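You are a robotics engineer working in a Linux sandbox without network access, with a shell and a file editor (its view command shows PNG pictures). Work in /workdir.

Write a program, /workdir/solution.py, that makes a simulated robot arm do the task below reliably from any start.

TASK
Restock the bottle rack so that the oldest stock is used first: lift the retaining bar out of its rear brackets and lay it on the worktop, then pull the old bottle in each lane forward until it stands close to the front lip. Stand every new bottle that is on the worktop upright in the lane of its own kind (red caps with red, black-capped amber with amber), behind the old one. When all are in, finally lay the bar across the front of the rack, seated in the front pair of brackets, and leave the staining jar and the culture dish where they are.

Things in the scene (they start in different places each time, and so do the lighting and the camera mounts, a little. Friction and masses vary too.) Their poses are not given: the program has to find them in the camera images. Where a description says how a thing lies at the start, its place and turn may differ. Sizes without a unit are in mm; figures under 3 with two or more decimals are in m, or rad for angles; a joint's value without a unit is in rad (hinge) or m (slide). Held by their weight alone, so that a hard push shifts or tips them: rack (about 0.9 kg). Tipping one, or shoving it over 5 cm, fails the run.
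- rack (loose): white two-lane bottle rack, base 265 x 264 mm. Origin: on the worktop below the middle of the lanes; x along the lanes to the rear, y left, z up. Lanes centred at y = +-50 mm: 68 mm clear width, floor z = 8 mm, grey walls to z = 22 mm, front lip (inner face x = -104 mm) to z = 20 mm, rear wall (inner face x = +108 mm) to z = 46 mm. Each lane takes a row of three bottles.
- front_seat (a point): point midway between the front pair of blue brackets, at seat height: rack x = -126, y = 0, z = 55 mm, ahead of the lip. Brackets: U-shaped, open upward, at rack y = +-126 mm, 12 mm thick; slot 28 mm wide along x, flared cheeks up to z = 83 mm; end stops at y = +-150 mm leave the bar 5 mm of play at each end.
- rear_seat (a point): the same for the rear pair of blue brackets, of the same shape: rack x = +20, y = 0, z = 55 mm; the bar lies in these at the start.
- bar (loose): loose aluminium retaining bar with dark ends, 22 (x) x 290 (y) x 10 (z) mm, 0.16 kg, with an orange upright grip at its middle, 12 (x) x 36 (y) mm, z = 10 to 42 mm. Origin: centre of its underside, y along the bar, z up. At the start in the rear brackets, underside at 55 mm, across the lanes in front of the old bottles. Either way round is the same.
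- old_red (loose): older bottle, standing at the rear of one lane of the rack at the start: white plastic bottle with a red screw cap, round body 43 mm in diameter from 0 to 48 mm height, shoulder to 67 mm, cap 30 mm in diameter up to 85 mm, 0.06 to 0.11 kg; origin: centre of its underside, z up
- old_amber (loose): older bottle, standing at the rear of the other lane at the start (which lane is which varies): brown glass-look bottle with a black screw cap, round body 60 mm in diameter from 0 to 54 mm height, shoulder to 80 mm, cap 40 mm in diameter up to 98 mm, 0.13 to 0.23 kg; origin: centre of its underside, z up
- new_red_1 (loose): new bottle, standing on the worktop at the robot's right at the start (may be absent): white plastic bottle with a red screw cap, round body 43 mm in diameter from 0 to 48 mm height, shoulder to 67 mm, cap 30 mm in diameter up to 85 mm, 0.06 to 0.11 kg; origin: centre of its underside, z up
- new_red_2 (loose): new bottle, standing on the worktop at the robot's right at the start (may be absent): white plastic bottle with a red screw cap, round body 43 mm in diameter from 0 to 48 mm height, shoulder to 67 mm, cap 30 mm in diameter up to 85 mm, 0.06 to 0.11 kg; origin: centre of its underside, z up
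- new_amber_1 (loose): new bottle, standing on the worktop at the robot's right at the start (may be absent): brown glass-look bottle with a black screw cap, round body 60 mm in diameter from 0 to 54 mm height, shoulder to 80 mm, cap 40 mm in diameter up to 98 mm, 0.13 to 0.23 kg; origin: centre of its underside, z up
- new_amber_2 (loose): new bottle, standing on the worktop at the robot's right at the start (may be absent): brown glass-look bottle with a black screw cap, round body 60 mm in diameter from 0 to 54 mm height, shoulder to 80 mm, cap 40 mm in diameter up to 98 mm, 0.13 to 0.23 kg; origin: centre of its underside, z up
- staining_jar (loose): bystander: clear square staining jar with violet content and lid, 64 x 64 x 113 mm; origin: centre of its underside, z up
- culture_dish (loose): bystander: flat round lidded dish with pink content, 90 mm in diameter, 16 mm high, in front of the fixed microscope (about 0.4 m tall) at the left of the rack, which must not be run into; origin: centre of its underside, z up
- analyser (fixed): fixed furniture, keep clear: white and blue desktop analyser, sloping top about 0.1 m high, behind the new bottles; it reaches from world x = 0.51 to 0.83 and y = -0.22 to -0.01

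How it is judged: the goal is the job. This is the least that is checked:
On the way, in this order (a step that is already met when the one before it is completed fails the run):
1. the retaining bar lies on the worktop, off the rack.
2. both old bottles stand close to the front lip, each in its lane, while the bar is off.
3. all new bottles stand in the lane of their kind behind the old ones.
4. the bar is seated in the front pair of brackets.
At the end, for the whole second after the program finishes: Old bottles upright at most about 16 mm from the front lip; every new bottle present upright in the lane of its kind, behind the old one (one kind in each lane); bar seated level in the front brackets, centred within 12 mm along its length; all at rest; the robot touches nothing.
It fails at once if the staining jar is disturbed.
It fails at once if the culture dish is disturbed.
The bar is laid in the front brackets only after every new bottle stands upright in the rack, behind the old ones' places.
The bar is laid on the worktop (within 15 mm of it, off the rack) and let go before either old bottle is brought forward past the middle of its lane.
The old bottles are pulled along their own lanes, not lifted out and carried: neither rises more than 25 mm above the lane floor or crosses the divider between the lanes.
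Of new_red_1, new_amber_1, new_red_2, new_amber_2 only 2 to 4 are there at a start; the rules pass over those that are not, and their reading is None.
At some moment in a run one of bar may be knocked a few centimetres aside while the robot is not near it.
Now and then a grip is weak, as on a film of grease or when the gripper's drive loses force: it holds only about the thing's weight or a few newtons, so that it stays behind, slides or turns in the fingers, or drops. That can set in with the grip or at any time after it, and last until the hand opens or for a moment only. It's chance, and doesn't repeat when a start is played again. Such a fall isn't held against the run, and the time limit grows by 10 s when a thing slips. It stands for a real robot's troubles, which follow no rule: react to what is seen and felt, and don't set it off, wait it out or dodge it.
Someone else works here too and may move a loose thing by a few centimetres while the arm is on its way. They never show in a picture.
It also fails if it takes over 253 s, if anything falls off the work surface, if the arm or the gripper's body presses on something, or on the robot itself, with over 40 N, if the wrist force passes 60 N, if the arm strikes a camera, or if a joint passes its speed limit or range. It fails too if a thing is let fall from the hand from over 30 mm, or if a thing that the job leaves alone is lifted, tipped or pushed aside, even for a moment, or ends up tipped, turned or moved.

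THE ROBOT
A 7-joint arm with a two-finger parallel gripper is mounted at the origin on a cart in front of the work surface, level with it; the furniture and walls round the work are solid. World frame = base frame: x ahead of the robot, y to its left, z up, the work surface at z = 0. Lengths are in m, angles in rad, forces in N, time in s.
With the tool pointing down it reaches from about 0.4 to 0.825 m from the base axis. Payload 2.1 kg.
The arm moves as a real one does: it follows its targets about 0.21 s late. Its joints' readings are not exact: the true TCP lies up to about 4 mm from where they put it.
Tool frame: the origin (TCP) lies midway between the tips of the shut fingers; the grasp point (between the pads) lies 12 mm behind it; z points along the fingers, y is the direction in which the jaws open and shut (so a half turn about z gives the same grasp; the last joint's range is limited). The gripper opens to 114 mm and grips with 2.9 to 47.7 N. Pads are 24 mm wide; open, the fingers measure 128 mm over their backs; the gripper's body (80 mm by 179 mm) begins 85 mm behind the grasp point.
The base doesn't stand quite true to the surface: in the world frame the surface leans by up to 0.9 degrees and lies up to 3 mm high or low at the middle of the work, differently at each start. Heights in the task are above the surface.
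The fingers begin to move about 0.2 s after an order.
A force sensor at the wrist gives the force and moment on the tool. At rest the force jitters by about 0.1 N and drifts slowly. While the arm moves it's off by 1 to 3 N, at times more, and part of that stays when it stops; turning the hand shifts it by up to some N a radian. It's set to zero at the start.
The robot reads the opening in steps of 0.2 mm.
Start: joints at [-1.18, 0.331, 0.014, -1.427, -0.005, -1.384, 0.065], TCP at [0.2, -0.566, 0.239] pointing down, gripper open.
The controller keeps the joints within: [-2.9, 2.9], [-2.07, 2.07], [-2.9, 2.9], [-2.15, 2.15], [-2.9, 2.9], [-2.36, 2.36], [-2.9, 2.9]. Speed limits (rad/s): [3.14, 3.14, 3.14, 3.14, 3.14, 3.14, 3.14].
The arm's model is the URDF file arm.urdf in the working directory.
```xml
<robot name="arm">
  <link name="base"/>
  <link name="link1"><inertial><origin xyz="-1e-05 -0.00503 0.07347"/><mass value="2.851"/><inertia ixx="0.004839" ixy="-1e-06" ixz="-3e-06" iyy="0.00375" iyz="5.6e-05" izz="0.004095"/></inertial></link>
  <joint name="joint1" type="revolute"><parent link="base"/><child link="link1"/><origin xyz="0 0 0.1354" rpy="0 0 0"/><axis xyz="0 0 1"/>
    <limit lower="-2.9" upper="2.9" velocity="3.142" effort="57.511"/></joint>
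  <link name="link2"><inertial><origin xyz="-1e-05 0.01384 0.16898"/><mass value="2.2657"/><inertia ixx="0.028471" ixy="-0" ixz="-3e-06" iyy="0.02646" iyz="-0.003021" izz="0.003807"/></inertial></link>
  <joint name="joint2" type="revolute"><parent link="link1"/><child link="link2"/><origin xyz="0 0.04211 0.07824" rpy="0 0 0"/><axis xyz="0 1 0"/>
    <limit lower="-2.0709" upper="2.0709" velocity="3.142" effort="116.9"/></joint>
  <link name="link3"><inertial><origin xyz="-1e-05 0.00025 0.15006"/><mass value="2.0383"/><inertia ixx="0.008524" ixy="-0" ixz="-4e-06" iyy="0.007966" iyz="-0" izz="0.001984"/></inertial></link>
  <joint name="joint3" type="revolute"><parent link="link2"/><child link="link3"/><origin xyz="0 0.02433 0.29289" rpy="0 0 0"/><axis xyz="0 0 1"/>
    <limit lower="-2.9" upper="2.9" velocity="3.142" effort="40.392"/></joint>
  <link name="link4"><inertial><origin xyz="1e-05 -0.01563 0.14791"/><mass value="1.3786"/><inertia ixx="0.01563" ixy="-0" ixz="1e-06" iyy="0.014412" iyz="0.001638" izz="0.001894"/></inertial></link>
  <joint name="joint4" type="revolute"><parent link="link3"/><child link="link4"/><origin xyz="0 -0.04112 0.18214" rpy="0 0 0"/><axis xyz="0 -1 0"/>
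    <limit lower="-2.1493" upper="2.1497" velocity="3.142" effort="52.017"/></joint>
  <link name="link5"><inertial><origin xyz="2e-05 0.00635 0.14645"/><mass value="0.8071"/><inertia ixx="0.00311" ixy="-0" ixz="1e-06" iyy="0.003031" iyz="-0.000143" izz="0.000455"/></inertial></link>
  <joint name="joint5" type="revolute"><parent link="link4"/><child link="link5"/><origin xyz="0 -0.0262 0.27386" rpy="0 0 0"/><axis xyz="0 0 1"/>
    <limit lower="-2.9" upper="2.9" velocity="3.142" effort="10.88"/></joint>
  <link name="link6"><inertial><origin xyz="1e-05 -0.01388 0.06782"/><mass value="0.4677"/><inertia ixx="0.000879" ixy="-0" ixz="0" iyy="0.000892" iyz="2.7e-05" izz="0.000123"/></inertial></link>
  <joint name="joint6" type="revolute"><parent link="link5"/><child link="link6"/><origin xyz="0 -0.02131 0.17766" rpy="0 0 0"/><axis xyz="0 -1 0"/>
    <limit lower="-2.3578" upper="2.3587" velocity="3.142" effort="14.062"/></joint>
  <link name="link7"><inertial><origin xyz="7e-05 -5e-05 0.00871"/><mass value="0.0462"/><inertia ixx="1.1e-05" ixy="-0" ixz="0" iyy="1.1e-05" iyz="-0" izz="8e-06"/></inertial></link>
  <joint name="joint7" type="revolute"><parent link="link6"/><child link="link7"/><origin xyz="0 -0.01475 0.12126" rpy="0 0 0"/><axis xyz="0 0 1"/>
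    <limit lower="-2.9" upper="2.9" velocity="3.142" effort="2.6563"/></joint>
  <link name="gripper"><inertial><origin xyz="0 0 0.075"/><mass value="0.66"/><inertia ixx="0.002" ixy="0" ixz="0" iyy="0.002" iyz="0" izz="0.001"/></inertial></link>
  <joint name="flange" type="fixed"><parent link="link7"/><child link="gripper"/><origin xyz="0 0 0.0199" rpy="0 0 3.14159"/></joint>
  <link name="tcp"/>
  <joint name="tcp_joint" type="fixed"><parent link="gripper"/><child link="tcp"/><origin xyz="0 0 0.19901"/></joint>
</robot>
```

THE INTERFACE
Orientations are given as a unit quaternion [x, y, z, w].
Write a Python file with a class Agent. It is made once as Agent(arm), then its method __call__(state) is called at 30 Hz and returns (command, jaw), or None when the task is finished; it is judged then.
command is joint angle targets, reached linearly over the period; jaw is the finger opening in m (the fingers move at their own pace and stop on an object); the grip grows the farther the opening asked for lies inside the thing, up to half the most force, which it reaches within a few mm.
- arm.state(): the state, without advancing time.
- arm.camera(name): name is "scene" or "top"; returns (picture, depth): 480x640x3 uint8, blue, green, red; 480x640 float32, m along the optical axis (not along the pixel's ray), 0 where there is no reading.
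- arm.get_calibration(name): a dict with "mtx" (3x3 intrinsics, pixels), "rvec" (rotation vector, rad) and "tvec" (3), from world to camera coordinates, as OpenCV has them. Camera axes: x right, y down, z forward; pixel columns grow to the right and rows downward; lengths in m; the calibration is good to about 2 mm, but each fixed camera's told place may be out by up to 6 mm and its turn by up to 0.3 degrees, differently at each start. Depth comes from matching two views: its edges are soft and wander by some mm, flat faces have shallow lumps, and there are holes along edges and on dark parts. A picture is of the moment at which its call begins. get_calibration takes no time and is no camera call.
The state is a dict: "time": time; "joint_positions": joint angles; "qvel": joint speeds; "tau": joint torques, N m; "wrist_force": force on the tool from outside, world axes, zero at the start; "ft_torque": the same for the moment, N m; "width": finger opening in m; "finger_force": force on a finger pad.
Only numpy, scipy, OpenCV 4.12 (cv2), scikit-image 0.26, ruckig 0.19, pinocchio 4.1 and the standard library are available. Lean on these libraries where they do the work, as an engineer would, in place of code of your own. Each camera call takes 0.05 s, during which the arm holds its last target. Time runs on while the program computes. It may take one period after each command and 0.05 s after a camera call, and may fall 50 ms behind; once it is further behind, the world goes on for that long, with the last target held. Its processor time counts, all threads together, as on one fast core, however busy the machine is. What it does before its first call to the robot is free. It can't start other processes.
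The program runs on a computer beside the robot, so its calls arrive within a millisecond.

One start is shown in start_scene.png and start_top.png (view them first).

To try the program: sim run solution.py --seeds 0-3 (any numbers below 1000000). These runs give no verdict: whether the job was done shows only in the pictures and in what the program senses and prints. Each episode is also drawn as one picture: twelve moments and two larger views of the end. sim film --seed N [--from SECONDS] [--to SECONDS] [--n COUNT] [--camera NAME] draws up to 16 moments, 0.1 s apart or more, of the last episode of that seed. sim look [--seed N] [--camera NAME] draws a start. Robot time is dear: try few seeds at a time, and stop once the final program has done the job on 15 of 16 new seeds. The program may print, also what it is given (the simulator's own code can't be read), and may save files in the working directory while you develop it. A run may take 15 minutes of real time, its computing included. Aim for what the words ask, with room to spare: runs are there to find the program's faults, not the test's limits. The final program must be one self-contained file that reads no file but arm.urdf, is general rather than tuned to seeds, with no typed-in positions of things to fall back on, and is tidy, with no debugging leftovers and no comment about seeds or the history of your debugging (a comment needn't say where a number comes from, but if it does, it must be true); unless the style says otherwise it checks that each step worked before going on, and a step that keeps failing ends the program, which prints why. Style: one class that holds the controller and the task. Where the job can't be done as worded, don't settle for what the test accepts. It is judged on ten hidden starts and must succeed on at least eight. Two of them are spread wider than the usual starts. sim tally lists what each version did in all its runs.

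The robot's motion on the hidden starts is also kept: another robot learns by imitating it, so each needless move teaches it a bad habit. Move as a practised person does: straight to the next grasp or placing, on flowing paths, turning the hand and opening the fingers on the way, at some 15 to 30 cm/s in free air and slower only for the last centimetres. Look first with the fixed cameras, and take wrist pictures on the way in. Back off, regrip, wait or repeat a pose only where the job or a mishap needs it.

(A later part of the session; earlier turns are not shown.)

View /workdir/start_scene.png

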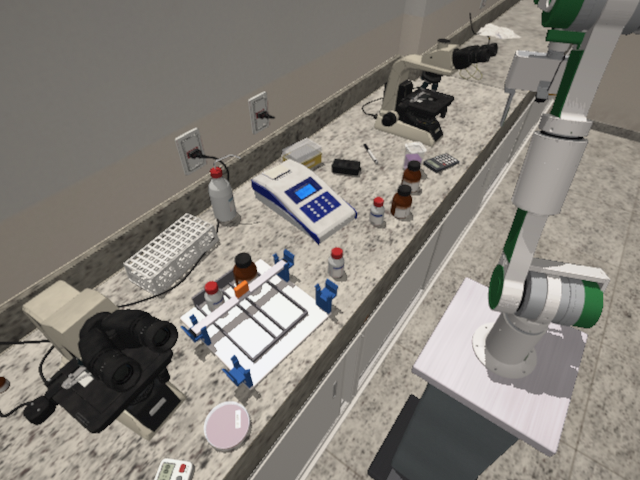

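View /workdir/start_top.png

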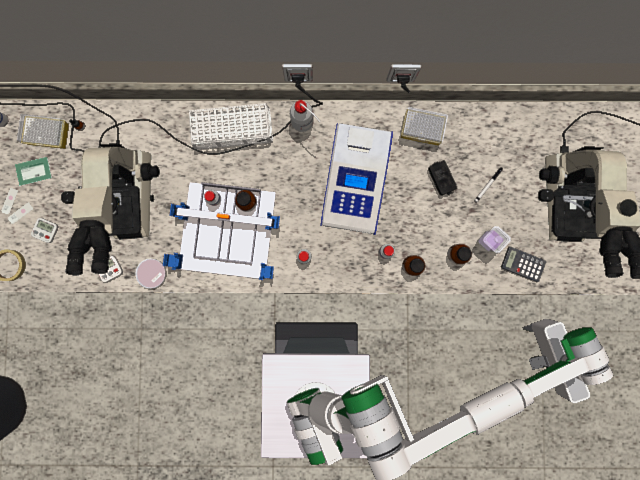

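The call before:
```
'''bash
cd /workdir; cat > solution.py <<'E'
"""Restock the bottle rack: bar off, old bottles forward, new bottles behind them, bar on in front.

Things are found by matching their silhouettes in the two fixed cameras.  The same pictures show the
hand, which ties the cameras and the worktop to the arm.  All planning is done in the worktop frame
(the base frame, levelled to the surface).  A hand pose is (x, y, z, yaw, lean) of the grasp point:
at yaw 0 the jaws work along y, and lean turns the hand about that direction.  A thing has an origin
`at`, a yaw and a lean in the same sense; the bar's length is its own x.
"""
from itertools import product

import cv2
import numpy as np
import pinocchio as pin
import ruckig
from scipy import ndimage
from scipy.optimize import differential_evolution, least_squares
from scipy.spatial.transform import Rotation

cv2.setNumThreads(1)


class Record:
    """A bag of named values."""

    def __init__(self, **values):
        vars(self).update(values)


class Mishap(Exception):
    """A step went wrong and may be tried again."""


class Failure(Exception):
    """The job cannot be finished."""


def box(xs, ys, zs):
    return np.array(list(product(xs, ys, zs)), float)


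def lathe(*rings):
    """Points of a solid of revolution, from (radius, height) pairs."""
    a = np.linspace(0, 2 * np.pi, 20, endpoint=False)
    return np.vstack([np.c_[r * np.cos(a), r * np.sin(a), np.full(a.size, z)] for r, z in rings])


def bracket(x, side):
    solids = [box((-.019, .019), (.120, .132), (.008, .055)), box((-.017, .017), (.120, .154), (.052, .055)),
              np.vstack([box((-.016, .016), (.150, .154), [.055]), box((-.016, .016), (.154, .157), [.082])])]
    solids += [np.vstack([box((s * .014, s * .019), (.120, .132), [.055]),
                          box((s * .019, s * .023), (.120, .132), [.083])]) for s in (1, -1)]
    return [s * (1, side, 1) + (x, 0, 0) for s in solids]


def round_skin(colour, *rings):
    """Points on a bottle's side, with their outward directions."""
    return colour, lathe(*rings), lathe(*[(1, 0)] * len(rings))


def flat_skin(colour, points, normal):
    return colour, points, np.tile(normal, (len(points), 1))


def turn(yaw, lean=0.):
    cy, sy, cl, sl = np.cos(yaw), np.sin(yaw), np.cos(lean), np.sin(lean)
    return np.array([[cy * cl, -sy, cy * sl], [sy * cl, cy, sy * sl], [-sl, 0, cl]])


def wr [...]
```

            projections[name] = told["mtx"] @ (pin.SE3(pin.exp3(error[:3]), error[3:]) * camera * worktop).homogeneous[:3]
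        return projections

    def _apply_calibration(self):
        self.projection = self._projections(self.errors)
        self.eye = {name: -np.linalg.solve(p[:, :3], p[:, 3]) for name, p in self.projection.items()}
        for thing in self.things:
            self._fit(thing)

    def _pixels(self, name, points):
        p = points @ self.projection[name][:, :3].T + self.projection[name][:, 3]
        return p[..., :2] / p[..., 2:]

    @staticmethod
    def _misses(marks, points, projections):
        """Weighted distances between where points project and where their marks were seen."""
        matrices = np.array([projections[m.camera] for m in marks])
        p = np.einsum("nij,nj->ni", matrices, np.c_[points, np.ones(len(marks))])
        miss = p[:, :2] / p[:, 2:] - np.array([m.pixel for m in marks])
        return np.einsum("nij,nj->ni", np.array([m.weight for m in marks]), miss).ravel()

    def _calibrate(self):
        """Bundle adjustment over the things both cameras saw at the start and all sightings of the hand."""
        marks = [m for t in self.landmarks for m in t.marks] + self.hand_marks
        rack, *others = self.landmarks
        brackets = np.array([m.point for m in rack.marks])
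        heights = [m.point[2] + t.at[2] for t in others for m in t.marks]
        owner = [i for i, t in enumerate(others) for _ in t.marks]
        hands = np.array([m.point for m in self.hand_marks]).reshape(-1, 3)
        jacobians = np.array([m.jacobian for m in self.hand_marks]).reshape(-1, 3, 7)

        def misses(x):
            errors, (rack_x, rack_y, yaw), places = np.split(x, [SPREAD.size, SPREAD.size + 3])
            worktop = self._worktop(errors)
            points = np.vstack([brackets @ turn(yaw).T + (rack_x, rack_y, 0), np.c_[places.reshape(-1, 2)[owner], heights],
                                (hands + jacobians @ errors[15:] - worktop.translation) @ worktop.rotation])
            return self._misses(marks, points, self._projections(errors))

        start = np.r_[self.errors, rack.at[:2], rack.yaw, np.ravel([t.at[:2] for t in others])]
        here = misses(start)
        slope = np.array([misses(start + nudge) - here for nudge in np.eye(start.size) * 1e-5]).T / 1e-5
        prior = np.eye(SPREAD.size, start.size) / SPREAD[:, None]
        drift, trust = (self.errors - self.expected_errors) / SPREAD, np.ones(here.size)
        for scale in 8, 4, 2, 2, 2:  # reweighting shuts out false sightings
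            step = np.linalg.lstsq(np.vstack([slope * trust[:, None], prior]), -np.r_[here * trust, drift], rcond=None)[0]
            left = np.linalg.norm((here + slope @ step).reshape(-1, 2), axis=1)
            trust = np.repeat(1 / np.hypot(1, left / scale), 2)
        self.errors = self.errors + step[:SPREAD.size]
        self._apply_calibration()

    def _mark_hand(self, view):
        """Find the bright rim of the gripper's body near where the joints put it."""
        tool = self._tool(view.q)
        sides = [flat_skin(None, box([s * RIM[0]], np.r_[-.078:-.034:16j, .034:.078:16j], [RIM[2]]), (0, 1, 0))
                 for s in (1, -1)]
        sides += [flat_skin(None, box(np.linspace(-.013, .013, 14), [s * RIM[1]], [RIM[2]]), (1, 0, 0)) for s in (1, -1)]
        points, tangents = (np.vstack([side[i] for side in sides]) @ tool.rotation.T for i in (1, 2))
        pixels = self._pixels(view.name, points + tool.translation)
        normals = (self._pixels(view.name, points + tool.translation + .001 * tangents) - pixels) @ [[0, 1], [-1, 0]]
        normals /= np.linalg.norm(normals, axis=1, keepdims=True)
        probes = (pixels[:, None] + np.arange(-12, 12.1, .25)[:, None] * normals[:, None]).astype(np.float32)
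        profile = np.log(cv2.remap(view.picture, probes, None, cv2.INTER_CUBIC).mean(2) + 10)
        flanks = np.roll(profile, 6, 1), np.roll(profile, -6, 1)
        ridge = np.clip(profile - np.maximum(*flanks), -.03, .06) + np.clip(profile - np.mean(flanks, 0), -.1, .2) / 2
        sightings = sum(m.camera == view.name for m in self.hand_marks)
        shift = np.zeros(2)
        for span, step in (7 if sightings < 3 else 2.5, .5), (.6, .1):
            shifts = shift + box(*[np.arange(-span, span + step / 2, step)] * 2, [0])[:, :2]
            rows = np.broadcast_to(np.arange(len(points)), (len(shifts), len(points)))
            response = ndimage.map_coordinates(ridge, [rows, (shifts @ normals.T + 12) * 4], order=1)
            best = response.sum(1).argmax()
            shift, found = shifts[best], response[best] > .04
        if found.mean() < .45 or found[-28:].sum() < 9:
            return
        middle = np.array([0, 0, RIM[2]])
        jacobian = pin.computeFrameJacobian(self.model, self.data, view.q, self.tcp, pin.LOCAL_WORLD_ALIGNED)
        tcp = pin.updateFramePlacement(self.model, self.data, self.tcp)
        self.hand_marks.append(Record(
            camera=view.name, pixel=self._pixels(view.name, tool.act(middle)) + shift, weight=np.eye(2) / PIXEL_NOISE,
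            point=tcp.act(middle), jacobian=jacobian[:3] - pin.skew(tcp.rotation @ middle) @ jacobian[3:]))

    def _sight_hand(self):
        for name in CAMERAS:
            self._mark_hand(self._view(name))
            yield from self._wait(.15)
        self._calibrate()

    # ------------------------------------------------------------------ pictures

    def _view(self, name):
        """A picture, with the mask of what the arm does not hide and the colour of the light."""
        state = self.arm.state()
        picture, depth = self.arm.camera(name)
        view = Record(name=name, picture=picture, depth=depth, q=np.array(state["joint_positions"]), heights=None)
        tool, half = self._tool(view.q), state["width"] / 2
        fingers = [box((-.013, .013), (s * half, s * (half + .011)), (-.097, 0)) for s in (1, -1)]
        solids = [s @ tool.rotation.T + tool.translation for s in BODY + fingers]
        shoulder, elbow, wrist, flange = (self.data.oMi[i].translation for i in (2, 4, 6, 7))
        motor = self.data.oMi[6].act(np.array([0, .05, 0]))
        for a, b, radius in (shoulder, elbow, .09), (elbow, motor, .06), (elbow, wrist, .06), (wrist, flange, .045):
            solids.append(np.vstack([a + radius * BALL, b + radius * BALL]))
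        if self.held:
            rotation = tool.rotation @ DOWN
            origin = tool.act(np.array([0, 0, -PAD_BACK])) + rotation @ self.in_hand
            solids += [s @ (rotation @ turn(0, self.tilt_in_hand)).T + origin for _, part in self.held.parts for s in part]
        view.open = np.ones(depth.shape, np.uint8)
        for solid in solids:
            self._draw(view.open, self._pixels(name, solid), 0)
        view.open = cv2.erode(view.open, np.ones((3, 3), np.uint8))
        u, v = self._indices(name, np.insert(GRID[20:-20:3, 20:-40:3], 2, 0, axis=-1).reshape(-1, 3))
        view.white = np.median(picture[v, u][view.open[v, u] > 0], axis=0) / (.88, .94, 1)  # the worktop is beige
        return view

    def _indices(self, name, points):
        return np.moveaxis(np.clip(self._pixels(name, points) + .5, 0, (639, 479)).astype(int), -1, 0)

    @staticmethod
    def _draw(canvas, pixels, value):
        cv2.fillConvexPoly(canvas, cv2.convexHull(np.round(pixels * 16).astype(np.int32)), value, cv2.LINE_8, 4)

    @staticmethod
    def _colour(view, colour, window=np.s_[:, :]):
        """How much each pixel has of a colour, from 0 to 1."""
        b, g, r = cv2.split(view.picture[window].astype(np.float32) / view.white.astype(np.float32))
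        shares = {"blue": lambda: ((b - r) / (b + .1) - .05) / .45,
                  "red": lambda: ((r - g - 2 * np.maximum(g - b, 0)) / (r + .1) - .05) / .45,
                  "orange": lambda: (np.minimum(r - g, g - b) - .08) / .14,
                  "dark": lambda: (.60 - np.maximum(g, b)) / .25,
                  "pale": lambda: (b / (r + .01) - .90) / .06,
                  "label": lambda: np.maximum(shares["dark"](), shares["pale"]())}
        return np.clip(shares[colour](), 0, 1)

    def _cloud(self, view, depth):
        """Worktop-frame points for every second pixel."""
        v, u = np.mgrid[:480:2, :640:2]
        rays = np.dstack([u, v, np.ones_like(u)]) @ np.linalg.inv(self.projection[view.name][:, :3]).T
        return rays * depth[::2, ::2, None] + self.eye[view.name]

    @staticmethod
    def _surface(points):
        """The plane (slope x, slope y, height at the middle) that the bare worktop has in a depth picture."""
        points = points[(np.abs(points - (.6, 0, 0)) < (.23, .65, .03)).all(-1)][::4]
        basis, keep = np.c_[points[:, 0] - .55, points[:, 1], np.ones(len(points))], np.s_[:]
        for band in .012, .008, .006, .006:
            plane = np.linalg.lstsq(basis[keep], points[keep, 2], rcond=None)[0]
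            keep = np.abs(basis @ plane - points[:, 2]) < band
        return plane

    def _relief(self, view):
        """Give a view the height of each pixel above the worktop, and return its points."""
        nearest = cv2.erode(np.where(view.depth > 0, view.depth, np.float32(9)), np.ones((5, 5)))
        points = self._cloud(view, cv2.medianBlur(np.where(view.depth > 0, view.depth, nearest), 5))
        slope_x, slope_y, height = self._surface(points)
        points[..., 2] -= slope_x * (points[..., 0] - .55) + slope_y * points[..., 1] + height
        view.heights = cv2.warpAffine(points[..., 2].astype(np.float32), 2 * np.eye(2, 3), (640, 480))
        return points

    def _map_clutter(self, view):
        """Refresh the points of all that stands on the worktop, keeping those that the arm hides."""
        points = self._relief(view)
        shown = cv2.erode(view.open, np.ones((9, 9), np.uint8)) > 0
        on_bench = ((points[..., :2] > GRID[0, 0]) & (points[..., :2] < GRID[-1, -1])).all(-1)
        u, v = self._indices(view.name, self.clutter)
        self.clutter = np.vstack([self.clutter[~shown[v, u]], points[on_bench & (points[..., 2] > .016) & shown[::2, ::2]]])

    @staticmethod
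    def _cells(points):
        index = np.round((points[..., :2] - GRID[0, 0]) / CELL).astype(int)
        return tuple(np.moveaxis(np.clip(index, 0, np.array(GRID.shape[:2]) - 1), -1, 0))

    def _plan_view(self, image, z):
        """A top-camera image laid onto the plan, for things at height z."""
        probes = self._pixels("top", np.insert(GRID, 2, z, axis=-1)).astype(np.float32)
        return cv2.remap(image, probes, None, cv2.INTER_LINEAR)

    # ------------------------------------------------------------------ keeping track of things

    @staticmethod
    def _placed(thing, points):
        return points @ turn(thing.yaw, thing.lean).T + thing.at

    def _silhouette(self, name, thing, solids, corner, size):
        """A soft picture of some of a thing's solids, in a window of a camera's image."""
        canvas = np.zeros(size[::-1] * 4, np.uint8)
        for solid in solids:
            self._draw(canvas, (self._pixels(name, self._placed(thing, solid)) - corner + .5) * 4 - .5, 255)
        canvas = cv2.resize(canvas, tuple(size), interpolation=cv2.INTER_AREA)
        return cv2.GaussianBlur(canvas / np.float32(255), (0, 0), .7)

    def _usable(self, view, thing, colour, centre, window):
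        """The pixels of a window where nothing hides a part or can be mistaken for it."""
        eye, projection = self.eye[view.name], self.projection[view.name]
        depth = view.depth[window]
        usable = view.open[window] & ~((depth > 0) & (depth < projection[2] @ np.r_[centre, 1] - .12))
        corner, distance = (window[1].start, window[0].start), np.linalg.norm(centre[:2] - eye[:2])
        for other in self.things:
            if other in (thing, self.held) or other.lost or np.linalg.norm(other.at - centre) > .35:
                continue
            for other_colour, solids in other.parts:
                for solid in (self._placed(other, s) for s in solids):
                    hides = (np.linalg.norm(solid.mean(0)[:2] - eye[:2]) < distance
                             and solid[:, 2].max() > centre[2] - .015)
                    if hides or other_colour in (colour, *MATCHED[colour]):
                        self._draw(usable, self._pixels(view.name, solid) - corner, 0)
        return usable.astype(np.float32)

    def _match(self, view, thing, part, reach):
        """Slide a part's silhouette over the picture: a mark, None if it is hidden, False if it is not there."""
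        colour, solids = part
        middle = np.vstack(solids).mean(0)
        centre = self._placed(thing, middle)
        outline = self._pixels(view.name, self._placed(thing, np.vstack(solids)))
        slack = int(reach / np.linalg.norm(centre - self.eye[view.name]) * self.told[view.name]["mtx"][0, 0]) + 2
        corner = outline.min(0).astype(int) - 4
        size = outline.max(0).astype(int) + 6 - corner
        (u0, v0), (u1, v1) = corner - slack, corner + size + slack
        if min(u0, v0) < 0 or u1 > 640 or v1 > 480:
            return None
        shape = self._silhouette(view.name, thing, solids, corner, size)
        care = (cv2.dilate(shape, np.ones((5, 5))) > .3).astype(np.float32)
        if "label" in dict(thing.parts):  # a label may face any way, so the body below the shoulder is no evidence
            body = self._silhouette(view.name, thing, dict(thing.parts)["label"], corner, size)
            care[(body > shape + .05) | ((body > .9) & (shape < .9))] = 0
        window = np.s_[v0:v1, u0:u1]
        usable = self._usable(view, thing, colour, centre, window)
        seen = self._colour(view, colour, window) * usable

        def slide(image, template):
            return cv2.matchTemplate(image, template * care, cv2.TM_CCORR)

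        shown, whole = slide(usable, shape ** 2), (care * shape ** 2).sum()
        misfit = (slide(seen ** 2, 1) - 2 * slide(seen, shape) + shown) / (shown + 1e-3)
        misfit[shown < .3 * whole] = 9
        row, column = np.unravel_index((misfit + .15 * (1 - shown / whole)).argmin(), misfit.shape)
        if misfit[row, column] > .4:
            return None if shown[slack, slack] < .6 * whole else False

        patch = np.s_[row:row + size[1], column:column + size[0]]
        gradient = np.stack(np.gradient(shape)[::-1], -1)
        basis = (np.dstack([-gradient, shape]) * (care * usable[patch])[..., None]).reshape(-1, 3)
        *fine, gain = np.linalg.lstsq(basis, seen[patch].ravel(), rcond=None)[0]
        shift = np.array([column, row]) - slack + np.clip(np.array(fine) / gain, -1.5, 1.5)
        support = basis[:, :2].T @ basis[:, :2] / ((gradient ** 2).sum() / 2) + 1e-3 * np.eye(2)
        return Record(camera=view.name, point=middle, pixel=self._pixels(view.name, centre) + shift,
                      weight=np.linalg.cholesky(support).T / (PIXEL_NOISE * (2 if colour == "dark" else 1)))

    def _matches(self, thing, views, reach):
        return [self._match(view, thing, part, reach) for view in views for part in thing.parts if part[0] in MATCHED]

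    def _fit(self, thing):
        """Move a thing, at its present height, to agree with its marks; returns the worst miss that is left."""
        if not thing.marks:
            return 0.
        points, start = np.array([m.point for m in thing.marks]), np.r_[thing.at[:2], thing.yaw]

        def misses(x):
            placed = points @ turn(x[2], thing.lean).T + (x[0], x[1], thing.at[2])
            return np.r_[self._misses(thing.marks, placed, self.projection), (x - start) / (.05, .05, .1)]

        fit = least_squares(misses, start, method="lm", xtol=1e-4)
        thing.at, thing.yaw = np.r_[fit.x[:2], thing.at[2]], fit.x[2]
        return np.abs(fit.fun).max()

    def _locate(self, thing, views, reach):
        """Refresh a thing's place: True if it was seen, None if it is hidden, False if it is gone."""
        before, agrees = (thing.at, thing.yaw, thing.marks), False
        for reach in (reach, .005):
            results = self._matches(thing, views, reach)
            thing.marks = [m for m in results if m]
            found = len(thing.marks) >= (3 if thing is self.rack else 1)
            if not found:
                break
            agrees = self._fit(thing) < 8
        if found and agrees and self._stands(thing, views[0], results[0]):
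            if thing is self.bar:
                self._orient_bar(views)
            return True
        thing.at, thing.yaw, thing.marks = before
        return False if found or results.count(False) > (thing is self.rack) else None

    def _stands(self, thing, view, mark):
        """Whether the top camera, if it has a say, finds a bottle as tall as a standing one."""
        if view.name != "top" or thing.kind in ("rack", "bar") or thing.lean or mark is None:
            return True
        u, v = self._indices("top", self._placed(thing, np.array([0, 0, thing.height])))
        return bool(mark) and view.heights[v - 4:v + 5, u - 4:u + 5].max() > thing.at[2] + thing.height - .030

    def _orient_bar(self, views):
        """Turn the bar about its grip until its long sides lie on edges in the pictures."""
        bar = self.bar
        if self._seated(FRONT_SEAT) or self._seated(REAR_SEAT):
            bar.yaw += wrap(self.rack.yaw + np.pi / 2 - bar.yaw)
        elif not bar.rough:
            yaws = bar.yaw + np.radians(np.arange(-45, 45.1, .75))
            strips = box((-.016, -.007, .016, .007), np.r_[-.135:-.03:24j, .03:.135:24j], [.010])[:, [1, 0, 2]]
            points = (Rotation.from_euler("z", yaws[:, None]).as_matrix() @ strips.T).transpose(0, 2, 1) + bar.at
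            score = 0
            for view in views:
                probes = self._pixels(view.name, points).astype(np.float32)
                colours = np.log(cv2.remap(view.picture, probes, None, cv2.INTER_LINEAR) + 20.)
                step = np.diff(colours.reshape(len(yaws), 2, 2, -1, 3), axis=2)[:, :, 0]
                shown = cv2.remap(view.open, probes, None, cv2.INTER_NEAREST).reshape(len(yaws), 2, 2, -1).min(2)
                edge = np.clip(step[..., 0], -.1, .15) + np.clip(2 * (step[..., 0] - step[..., 2]), -.1, .2)
                score = score + (edge * shown).sum((1, 2))
            if score.max() > 4:
                bar.yaw = yaws[ndimage.gaussian_filter1d(score, 1).argmax()]

    def _track(self, thing, views):
        """Locate a thing, a few centimetres afield if need be; what stands on the rack moves with the rack."""
        riders = [(t, self._on_rack(t.at), t.yaw - thing.yaw) for t in self.things
                  if thing is self.rack and t not in (thing, self.held) and self._over_rack(t.at)]
        before, z = thing.at, thing.at[2]
        seen = self._locate(thing, views, .012) or self._locate(thing, views, .06)
        if np.linalg.norm(thing.at - before) > .004:
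            for rider, place, twist in riders:
                rider.at, rider.yaw, rider.marks = self._from_rack(*place), thing.yaw + twist, []
            if thing is self.bar and z > .005 and not (self._seated(FRONT_SEAT) or self._seated(REAR_SEAT)):
                return False
        return seen

    def _look(self, but=None, insist=None):
        """Refresh all that the two cameras can see; a thing that is insisted on is lost unless it is seen."""
        views = [self._view(name) for name in CAMERAS]
        if len(self.hand_marks) < 24:
            for view in views:
                self._mark_hand(view)
            self._calibrate()
        self._map_clutter(views[0])
        for thing in self.things:
            if thing is not but and not thing.lost:
                seen = self._track(thing, views)
                u, v = self._indices("top", thing.at)
                if thing is insist:
                    thing.lost = not seen or thing.rough
                elif seen is False and views[0].open[v, u]:
                    thing.lost = True
        return views

    def _glance(self, thing):
        """A last look from the side before the hand goes down, in case a thing has been moved."""
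        views = [self._view("scene")]
        before = [(t, t.at, t.yaw, t.marks) for t in self.things]
        start = thing.at
        if thing is not self.rack and self._over_rack(thing.at) and not self._locate(thing, views, .005):
            self._track(self.rack, views)
        seen = self._track(thing, views)
        if np.linalg.norm(thing.at - start) < .006:  # what both cameras saw earlier is the better measure
            for t, t.at, t.yaw, t.marks in before:
                pass
        return seen

    # ------------------------------------------------------------------ finding things afresh

    def _survey(self):
        """Find everything from the start pose."""
        views = top, _ = [self._view(name) for name in CAMERAS]
        slope_x, slope_y, _ = np.mean([self._surface(self._cloud(v, v.depth)) for v in views], axis=0)
        self.expected_errors[12:14] = self.errors[12:14] = slope_y, -slope_x
        self._apply_calibration()
        self._map_clutter(top)

        self.rack = self._add("rack", *self._find_rack(top))
        self.bar = self._add("bar", self._from_rack(REAR_SEAT, 0, SEAT_Z), self.rack.yaw + np.pi / 2)
        for thing in self.things:
            self._locate(thing, [top], .015)
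        self.bottles = self._find_bottles(top)
        for reach in .025, .008:
            for thing in self.things:
                thing.marks = [m for m in self._matches(thing, views, reach) if m]
            if len(self.rack.marks) < 4 or not self.bar.marks:
                raise Failure("the rack with its bar is not in sight")
            self.landmarks = [Record(**vars(t)) for t in self.things if t.marks]
            self._calibrate()
        self._mark_hand(top)
        self.bar.yaw = self.rack.yaw + np.pi / 2

        self.lanes = {}
        for bottle in self.bottles:
            bottle.old = self._over_lanes(bottle.at)
            bottle.name = f"{'old' if bottle.old else 'new'} {bottle.kind} bottle"
            if bottle.old:
                self.lanes[bottle.kind] = np.copysign(LANE_Y, self._on_rack(bottle.at)[1])
        if sorted(self.lanes.values()) != [-LANE_Y, LANE_Y]:
            raise Failure("the rack does not show one old bottle of each kind, one in each lane")

        self.backdrop = {colour: cv2.dilate(self._colour(top, colour) * self._unclaimed(top), np.ones((5, 5)))
                         for colour in ("orange", "red", "dark")}
        flat_litter = cv2.blur(self._plan_view(self._colour(top, "dark") * self._unclaimed(top), 0), (2, 2)) > .8
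        self.bare = ndimage.binary_erosion(self._plan_view(top.heights, 0) > -.02, iterations=6) & ~flat_litter

    def _add(self, kind, at, yaw=0.):
        """Enter a thing.  It is `rough` while it lies in a way that can only be measured roughly."""
        self.things.append(Record(**vars(KINDS[kind]), kind=kind, name=kind, at=at, yaw=yaw, lean=0., marks=[],
                                  old=False, lost=False, rough=False))
        return self.things[-1]

    def _unclaimed(self, view):
        """The pixels that show neither the arm nor a thing whose place is known."""
        mask = view.open.copy()
        for thing in self.things:
            for solid in (s for _, solids in thing.parts for s in solids if not thing.lost):
                self._draw(mask, self._pixels(view.name, self._placed(thing, solid)), 0)
        return cv2.erode(mask, np.ones((3, 3), np.uint8))

    def _find_rack(self, top):
        """The pose that puts blue under all four brackets."""
        blue = cv2.GaussianBlur(self._plan_view(self._colour(top, "blue"), SEAT_Z), (0, 0), 3)
        spots, options = GRID[::2, ::2].reshape(-1, 2), []
        for yaw in np.arange(-.7, .71, .035):
            offsets = (box((FRONT_SEAT, REAR_SEAT), (-.138, .138), [0]) @ turn(yaw).T)[:, :2]
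            near = spots[blue[self._cells(spots + offsets[0])] > .2]
            if len(near):
                score = blue[self._cells(near[:, None] + offsets)].prod(1)
                options.append((score.max(), *near[score.argmax()], yaw))
        score, x, y, yaw = max(options, default=[0] * 4)
        if score < .005:
            raise Failure("the rack is not in sight")
        return np.array([x, y, 0]), yaw

    def _find_bottles(self, top):
        """Every upright bottle within reach."""
        found = []
        for kind, z, blur in ("red", .082, 2), ("amber", .075, 4):
            share = cv2.GaussianBlur(self._plan_view(self._colour(top, KINDS[kind].colour), z), (0, 0), blur)
            height = self._plan_view(top.heights, z)
            fits = (ndimage.maximum_filter(height, 5) > .05) & (ndimage.maximum_filter(height, 15) < .15)
            peaks = (share == ndimage.maximum_filter(share, 9)) & (share > .55) & fits
            for spot in GRID[peaks & (np.linalg.norm(GRID, axis=-1) < .83)]:
                if all(np.linalg.norm(b.at[:2] - spot) > .035 for b in found):
                    found.append(self._add(kind, np.r_[spot, FLOOR * self._over_rack(np.r_[spot, 0])]))
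        for bottle in found[:]:
            if not self._locate(bottle, [top], .015):
                self.things.remove(bottle)
                found.remove(bottle)
        return found

    def _register(self, thing, views):
        """Find a lost thing by its colour, then its pose by laying its skin onto both cameras' colour and relief."""
        top = views[0]
        if thing is self.rack:
            thing.at, thing.yaw = self._find_rack(top)
            thing.lost = not self._locate(thing, views, .015)
            return not thing.lost
        fresh = np.maximum(self._colour(top, thing.colour) - self.backdrop[thing.colour], 0) * self._unclaimed(top)
        if thing.colour != "red":
            fresh *= top.heights > .03 if thing.colour == "dark" else top.picture[..., 2] > .6 * top.white[2]
        share = cv2.GaussianBlur(self._plan_view(fresh, .05), (0, 0), 3 if thing.colour == "dark" else 1.5)
        if share.max() < .3:
            return False
        nearness = 1 / (1 + np.linalg.norm(GRID - thing.at[:2], axis=-1) * (10 if thing.old else 1))
        seed = GRID.reshape(-1, 2)[(share * (share > .25) * nearness).argmax()]

        self._relief(views[1])
        pivot = np.array([0, 0, .7 * thing.height])
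        maps = [{colour: cv2.GaussianBlur(self._colour(view, colour), (0, 0), .8) for colour, _, _ in thing.skin}
                for view in views]

        def misfit(x):
            x = x.reshape(5, -1)
            rotations = Rotation.from_euler("ZY", x[3:].T).as_matrix().transpose(0, 2, 1)
            total = weights = 0
            for (view, colours), (colour, points, normals) in product(zip(views, maps), thing.skin):
                placed = (points - pivot) @ rotations + x[:3].T[:, None]
                sight = self.eye[view.name] - np.r_[seed, .05]
                facing = np.clip(4 * normals @ rotations @ sight / np.linalg.norm(sight), 0, 1)
                u, v = self._indices(view.name, placed)
                above = view.heights[v, u] - placed[..., 2]
                cost = 1 - colours[colour][v, u] + .8 * np.minimum(np.abs(above) / .03, 1)
                hidden = (view.open[v, u] == 0) | (above > .03)
                total = total + (facing * np.where(hidden, .9, cost)).sum(1)
                weights = weights + facing.sum(1)
            return total / weights + 30 * np.maximum(-self._lowest(thing, rotations, pivot) - x[2], 0)

        near = [(c - .045, c + .045) for c in seed] + [(.01, .17), (-np.pi, np.pi)]
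        fit = min((differential_evolution(misfit, near + [leans], popsize=24, maxiter=70, tol=1e-3, polish=False, rng=0,
                                          vectorized=True, updating="deferred")
                   for leans in ([(-.6, .6)] if thing is self.bar else [(0, .6), (.6, 2.1)])), key=lambda f: f.fun)
        self.fit = fit
        if fit.fun > .95:
            return False
        thing.yaw, thing.lean, thing.marks, thing.lost = *fit.x[3:], [], False
        thing.at = fit.x[:3] - turn(thing.yaw, thing.lean) @ pivot
        self._settle(thing, views)
        return True

    @staticmethod
    def _lowest(thing, rotations, pivot):
        """How far below the pivot a thing reaches, for each of some (transposed) rotations."""
        return ((np.vstack([s for _, solids in thing.parts for s in solids]) - pivot) @ rotations)[..., 2].min(1)

    def _settle(self, thing, views):
        """Take a roughly registered thing as standing level on its support, if the pictures bear that out."""
        rough = thing.at, thing.yaw, thing.lean
        centre = self._placed(thing, np.array([0, 0, .7 * thing.height]))
        support = self._over_rack(centre) * (SEAT_Z if thing is self.bar else FLOOR)
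        if abs(thing.lean) < (.08 if thing is self.bar else .35) and abs(thing.at[2] - support) < .012:
            thing.at, thing.lean, thing.rough = np.r_[centre[:2], support], 0., False
            if self._locate(thing, views, .012) and (thing is not self.bar or not support
                                                     or self._seated(FRONT_SEAT) or self._seated(REAR_SEAT)):
                return
        thing.at, thing.yaw, thing.lean = rough
        thing.rough, thing.marks = True, []
E
python3 - <<'E'
s=open('/workdir/dev/wrap.py').read()
s=s.replace("not in('marks','parts','tries')","not in('marks','parts','skin')").replace("s.pose.copy()))\n    def _look","getattr(s,'pose',np.zeros(5)).copy()))\n    def _track(s,t,v):\n        t.seen=super()._track(t,v);return t.seen\n    def _register(s,t,v):\n        r=super()._register(t,v);s.ev('reg');print('reg',r,t.at*1e3,np.degrees([t.yaw,t.lean]),t.rough,'%.2f'%s.fit.fun if hasattr(s,'fit') else '');return r\n    def _look").replace("_check","_glance").replace("s.log['res']=s.residual;","")
open('/workdir/dev/wrap.py','w').write(s)
s=open('/workdir/dev/ev.py').read();s=s[:s.index("print(L['res']")];open('/workdir/dev/ev.py','w').write(s)
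s=open('/workdir/dev/off.py').read();s=s.replace("a._start();","").replace("a._survey();t1","a._survey();a.pose=np.array([.5,.2,.1,0,0]);t1").replace("'rms %.2f'%a.residual[:-22].std(),","").replace("np.degrees(a._free_grip(t)[0]).round() if","(lambda r:(np.degrees(r[0][3:]-[a.rack.yaw,0]),r[1]))(a._plan_grip(t,a.rack.yaw+np.radians(np.arange(-90,90,15)),a._from_rack(0,0,0),a.rack.yaw)) if").replace("a.things.append(a._thing('bar',sp,yaw))","a._add('bar',sp,yaw)")
open('/workdir/dev/off.py','w').write(s)
E
python3 dev/off.py | grep -v -e old -e rack -e bar; cat > dev/v.py <<'E'
from cal import *
L=run('drop');F=Rep(L);a=S.Agent(F);a.state=L['views'][0][1];a._survey();a.errors=L['ev'][-1][3];a._apply_calibration();a.hand_marks=[0]*30
a.q=L['ticks'][-1][1];a.applied_errors=a.errors;a.state=L['ticks'][-1][0];a._halt()
rows=[]
for nv in (11,16,21,26):
    F.i=nv-2;V=a._look()
    for t in a.things:
        if t.lost:
            t0=time.process_time();r=a._register(t,V);print(nv,t.name,r,t.at*1e3,np.degrees([t.yaw,t.lean]),'%.2f'%a.fit.fun,'%.1fs'%(time.process_time()-t0))
            t0=time.process_time()
            try:
                pose,play=a._plan_fallen_grip(t);tilt=t.lean*np.cos(pose[3]-t.yaw)-pose[4];lean=0. if abs(tilt)<1 else np.copysign(np.pi/2,tilt)
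                print('   grip',pose[:3]*1e3,np.degrees(pose[3:]),play,np.degrees(tilt),a._crowding(pose,t.width+play,a._neighbours(t,t.at,.4)));sp,y=a._free_spot(t,pose,lean-tilt,lean);print('   spot',sp*1e3,np.degrees(y),'%.1fs'%(time.process_time()-t0))
            except S.Failure as e: print(e)
    rows.append(np.hstack([overlay(a,V[0].picture,'top')[450:930,450:1450],overlay(a,V[1].picture,'scene')[570:1050,550:1350]]))
cv2.imwrite('pics/g.png',np.vstack(rows))
E
python3 dev/v.py
```

View /workdir/pics/g.png

```text
0 t 0.37 0.10 hand 1 err [ 1.8 -0.4  0.3 -0.1 -3.2 -3.2 -0.2  0.5 -0.1  2.5  0.9 -1.3 14.8  8.1  1.9]
    new red bottle [ 400.5 -165.7    0. ] 2 0.4 (array([0., 0.]), 0.024)
    new red bottle [ 458.4 -222.8    0. ] 2 0.2 (array([0., 0.]), 0.024)
1 t 0.38 0.12 hand 1 err [-1.2 -1.3  0.4 -1.9  2.1 -2.4  0.3 -0.6 -0.2 -0.6  0.3  4.2  5.3 17.  -0.4]
    new red bottle [ 469.6 -417.8    0. ] 2 0.1 (array([0., 0.]), 0.024)
    new red bottle [491.2  32.5   0. ] 2 0.3 (array([0., 0.]), 0.024)
    new amber bottle [ 418.5 -101.8    0. ] 2 0.8 (array([0., 0.]), 0.024)
    new amber bottle [ 467.5 -298.3    0. ] 2 0.7 (array([0., 0.]), 0.024)
2 t 0.39 0.10 hand 1 err [ 1.4  0.3  0.8  1.2 -2.6 -4.2 -1.5 -0.3 -0.4  1.1  5.3  2.  16.8 -0.3 -0.4]
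    new red bottle [ 449.6 -252.3    0. ] 2 0.3 (array([-0.,  0.]), 0.024)
    new red bottle [ 450.6 -127.9    0. ] 2 0.3 (array([-0.,  0.]), 0.024)
    new amber bottle [457.4 -38.1   0. ] 2 1.1 (array([-0.,  0.]), 0.024)
3 t 0.37 0.11 hand 1 err [-0.2  1.2 -0.   3.   0.3 -2.8 -0.4 -0.8  0.2 -2.2  2.2 -0.7  4.8 -7.1  0.9]
    new red bottle [ 407.7 -217.9    0. ] 2 0.1 (array([0., 0.]), 0.024)
    new amber bottle [ 381.9 -325.9    0. ] 2 0.4 (array([0., 0.]), 0.024)
    new amber bottle [ 499.  -263.1    0. ] 2 0.5 (array([0., 0.]), 0.024)
4 t 0.36 0.10 hand 1 err [-0.7 -0.3  1.6  0.1  1.1 -2.   1.1 -0.9 -1.8 -1.1 -2.1 -1.2 -3.1 10.   2.2]
    new red bottle [ 417.7 -223.8    0. ] 2 0.5 (array([0., 0.]), 0.024)
    new amber bottle [ 423.9 -112.3    0. ] 2 0.8 (array([0., 0.]), 0.024)
5 t 0.34 0.11 hand 1 err [-0.7  0.   1.7  0.5  1.4 -1.4  0.6 -1.3 -1.6 -1.4 -0.3  0.4 12.1  3.8  0.6]
    new red bottle [ 500.5 -228.6    0. ] 2 0.3 (array([-0.,  0.]), 0.024)
    new amber bottle [ 444.5 -131.3    0. ] 2 0.8 (array([-0.,  0.]), 0.024)
6 t 0.38 0.11 hand 1 err [-0.5  0.6 -0.3  1.9  0.8 -4.1  0.1 -0.7  0.6 -2.  -0.5 -1.9  5.7 18.1  2.9]
    new red bottle [ 421.6 -164.1    0. ] 2 0.3 (array([-0.,  0.]), 0.024)
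    new amber bottle [ 445.1 -314.9    0. ] 2 0.7 (array([-0.,  0.]), 0.024)
    new amber bottle [456.7 -24.4   0. ] 2 1.1 (array([-0.,  0.]), 0.024)
7 t 0.36 0.12 hand 1 err [ 1.4  0.  -1.2  0.7 -2.6 -3.  -0.9  1.2  1.1  1.5  2.2 -0.7 16.7 -1.9  1. ]
    new red bottle [ 463.9 -196.2    0. ] 2 0.1 (array([-15.,   0.]), 0.024)
    new amber bottle [ 403.7 -345.7    0. ] 2 1.7 (array([0., 0.]), 0.024)
    new amber bottle [ 422. -125.    0.] 2 0.9 (array([0., 0.]), 0.024)
8 t 0.34 0.10 hand 1 err [-0.9  0.1  0.3  1.1  1.3 -2.9  0.9 -0.8 -0.2 -1.8 -1.2 -0.8 -0.   6.6  2.2]
    new red bottle [ 399.9 -157.5    0. ] 2 0.3 (array([0., 0.]), 0.024)
    new red bottle [ 494.5 -365.7    0. ] 2 0.5 (array([0., 0.]), 0.024)
    new amber bottle [ 433.6 -305.4    0. ] 2 0.7 (array([0., 0.]), 0.024)
9 t 0.34 0.13 hand 1 err [ 0.4 -0.2 -0.2  0.5 -0.7 -1.9  0.7  0.3  0.2  0.2 -0.3 -1.3 12.2 19.3  1.5]
    new red bottle [ 389.8 -159.5    0. ] 2 0.2 (array([0. , 1.1]), 0.024)
    new red bottle [ 439.4 -308.6    0. ] 2 0.2 (array([0., 0.]), 0.024)
10 t 0.38 0.10 hand 1 err [ 2.   0.2  0.7  0.6 -3.6 -1.8 -0.7  0.3 -0.5  2.6  2.7 -0.8 -0.3  8.4  0.3]
    new red bottle [454.9 -52.1   0. ] 2 0.1 (array([0., 0.]), 0.024)
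    new amber bottle [ 442.8 -229.3    0. ] 2 0.6 (array([0., 0.]), 0.024)
    new amber bottle [ 453.9 -362.     0. ] 2 0.5 (array([-30.,   0.]), 0.024)
11 t 0.48 0.12 hand 1 err [-0.7 -0.   0.5  0.5  1.3 -2.1  0.1 -0.7 -0.4 -1.5  1.2  2.  -4.4  0.5 -0.2]
    new red bottle [ 442.9 -386.8    0. ] 2 0.3 (array([15.,  0.]), 0.024)
    new red bottle [ 496.  -258.4    0. ] 2 0.1 (array([0., 0.]), 0.024)
    new amber bottle [ 417.4 -202.     0. ] 2 0.7 (array([0., 0.]), 0.024)
    new amber bottle [415.  -79.7   0. ] 2 0.8 (array([0. , 1.1]), 0.024)
11 new amber bottle True [550.1 193.7  30. ] [162.1  88.5] 0.33 1.2s
the fallen new amber bottle is out of reach
16 new amber bottle True [380.3 119.5  31.2] [-1.3 89.9] 0.51 0.8s
the fallen new amber bottle is out of reach
21 new red bottle True [ 373.2 -152.7   22.4] [134.6  91.1] 0.81 0.6s
the fallen new red bottle is out of reach
26 new red bottle True [ 497.5 -283.2   29.5] [-46.2  99.9] 0.66 0.8s
the fallen new red bottle is out of reach
```

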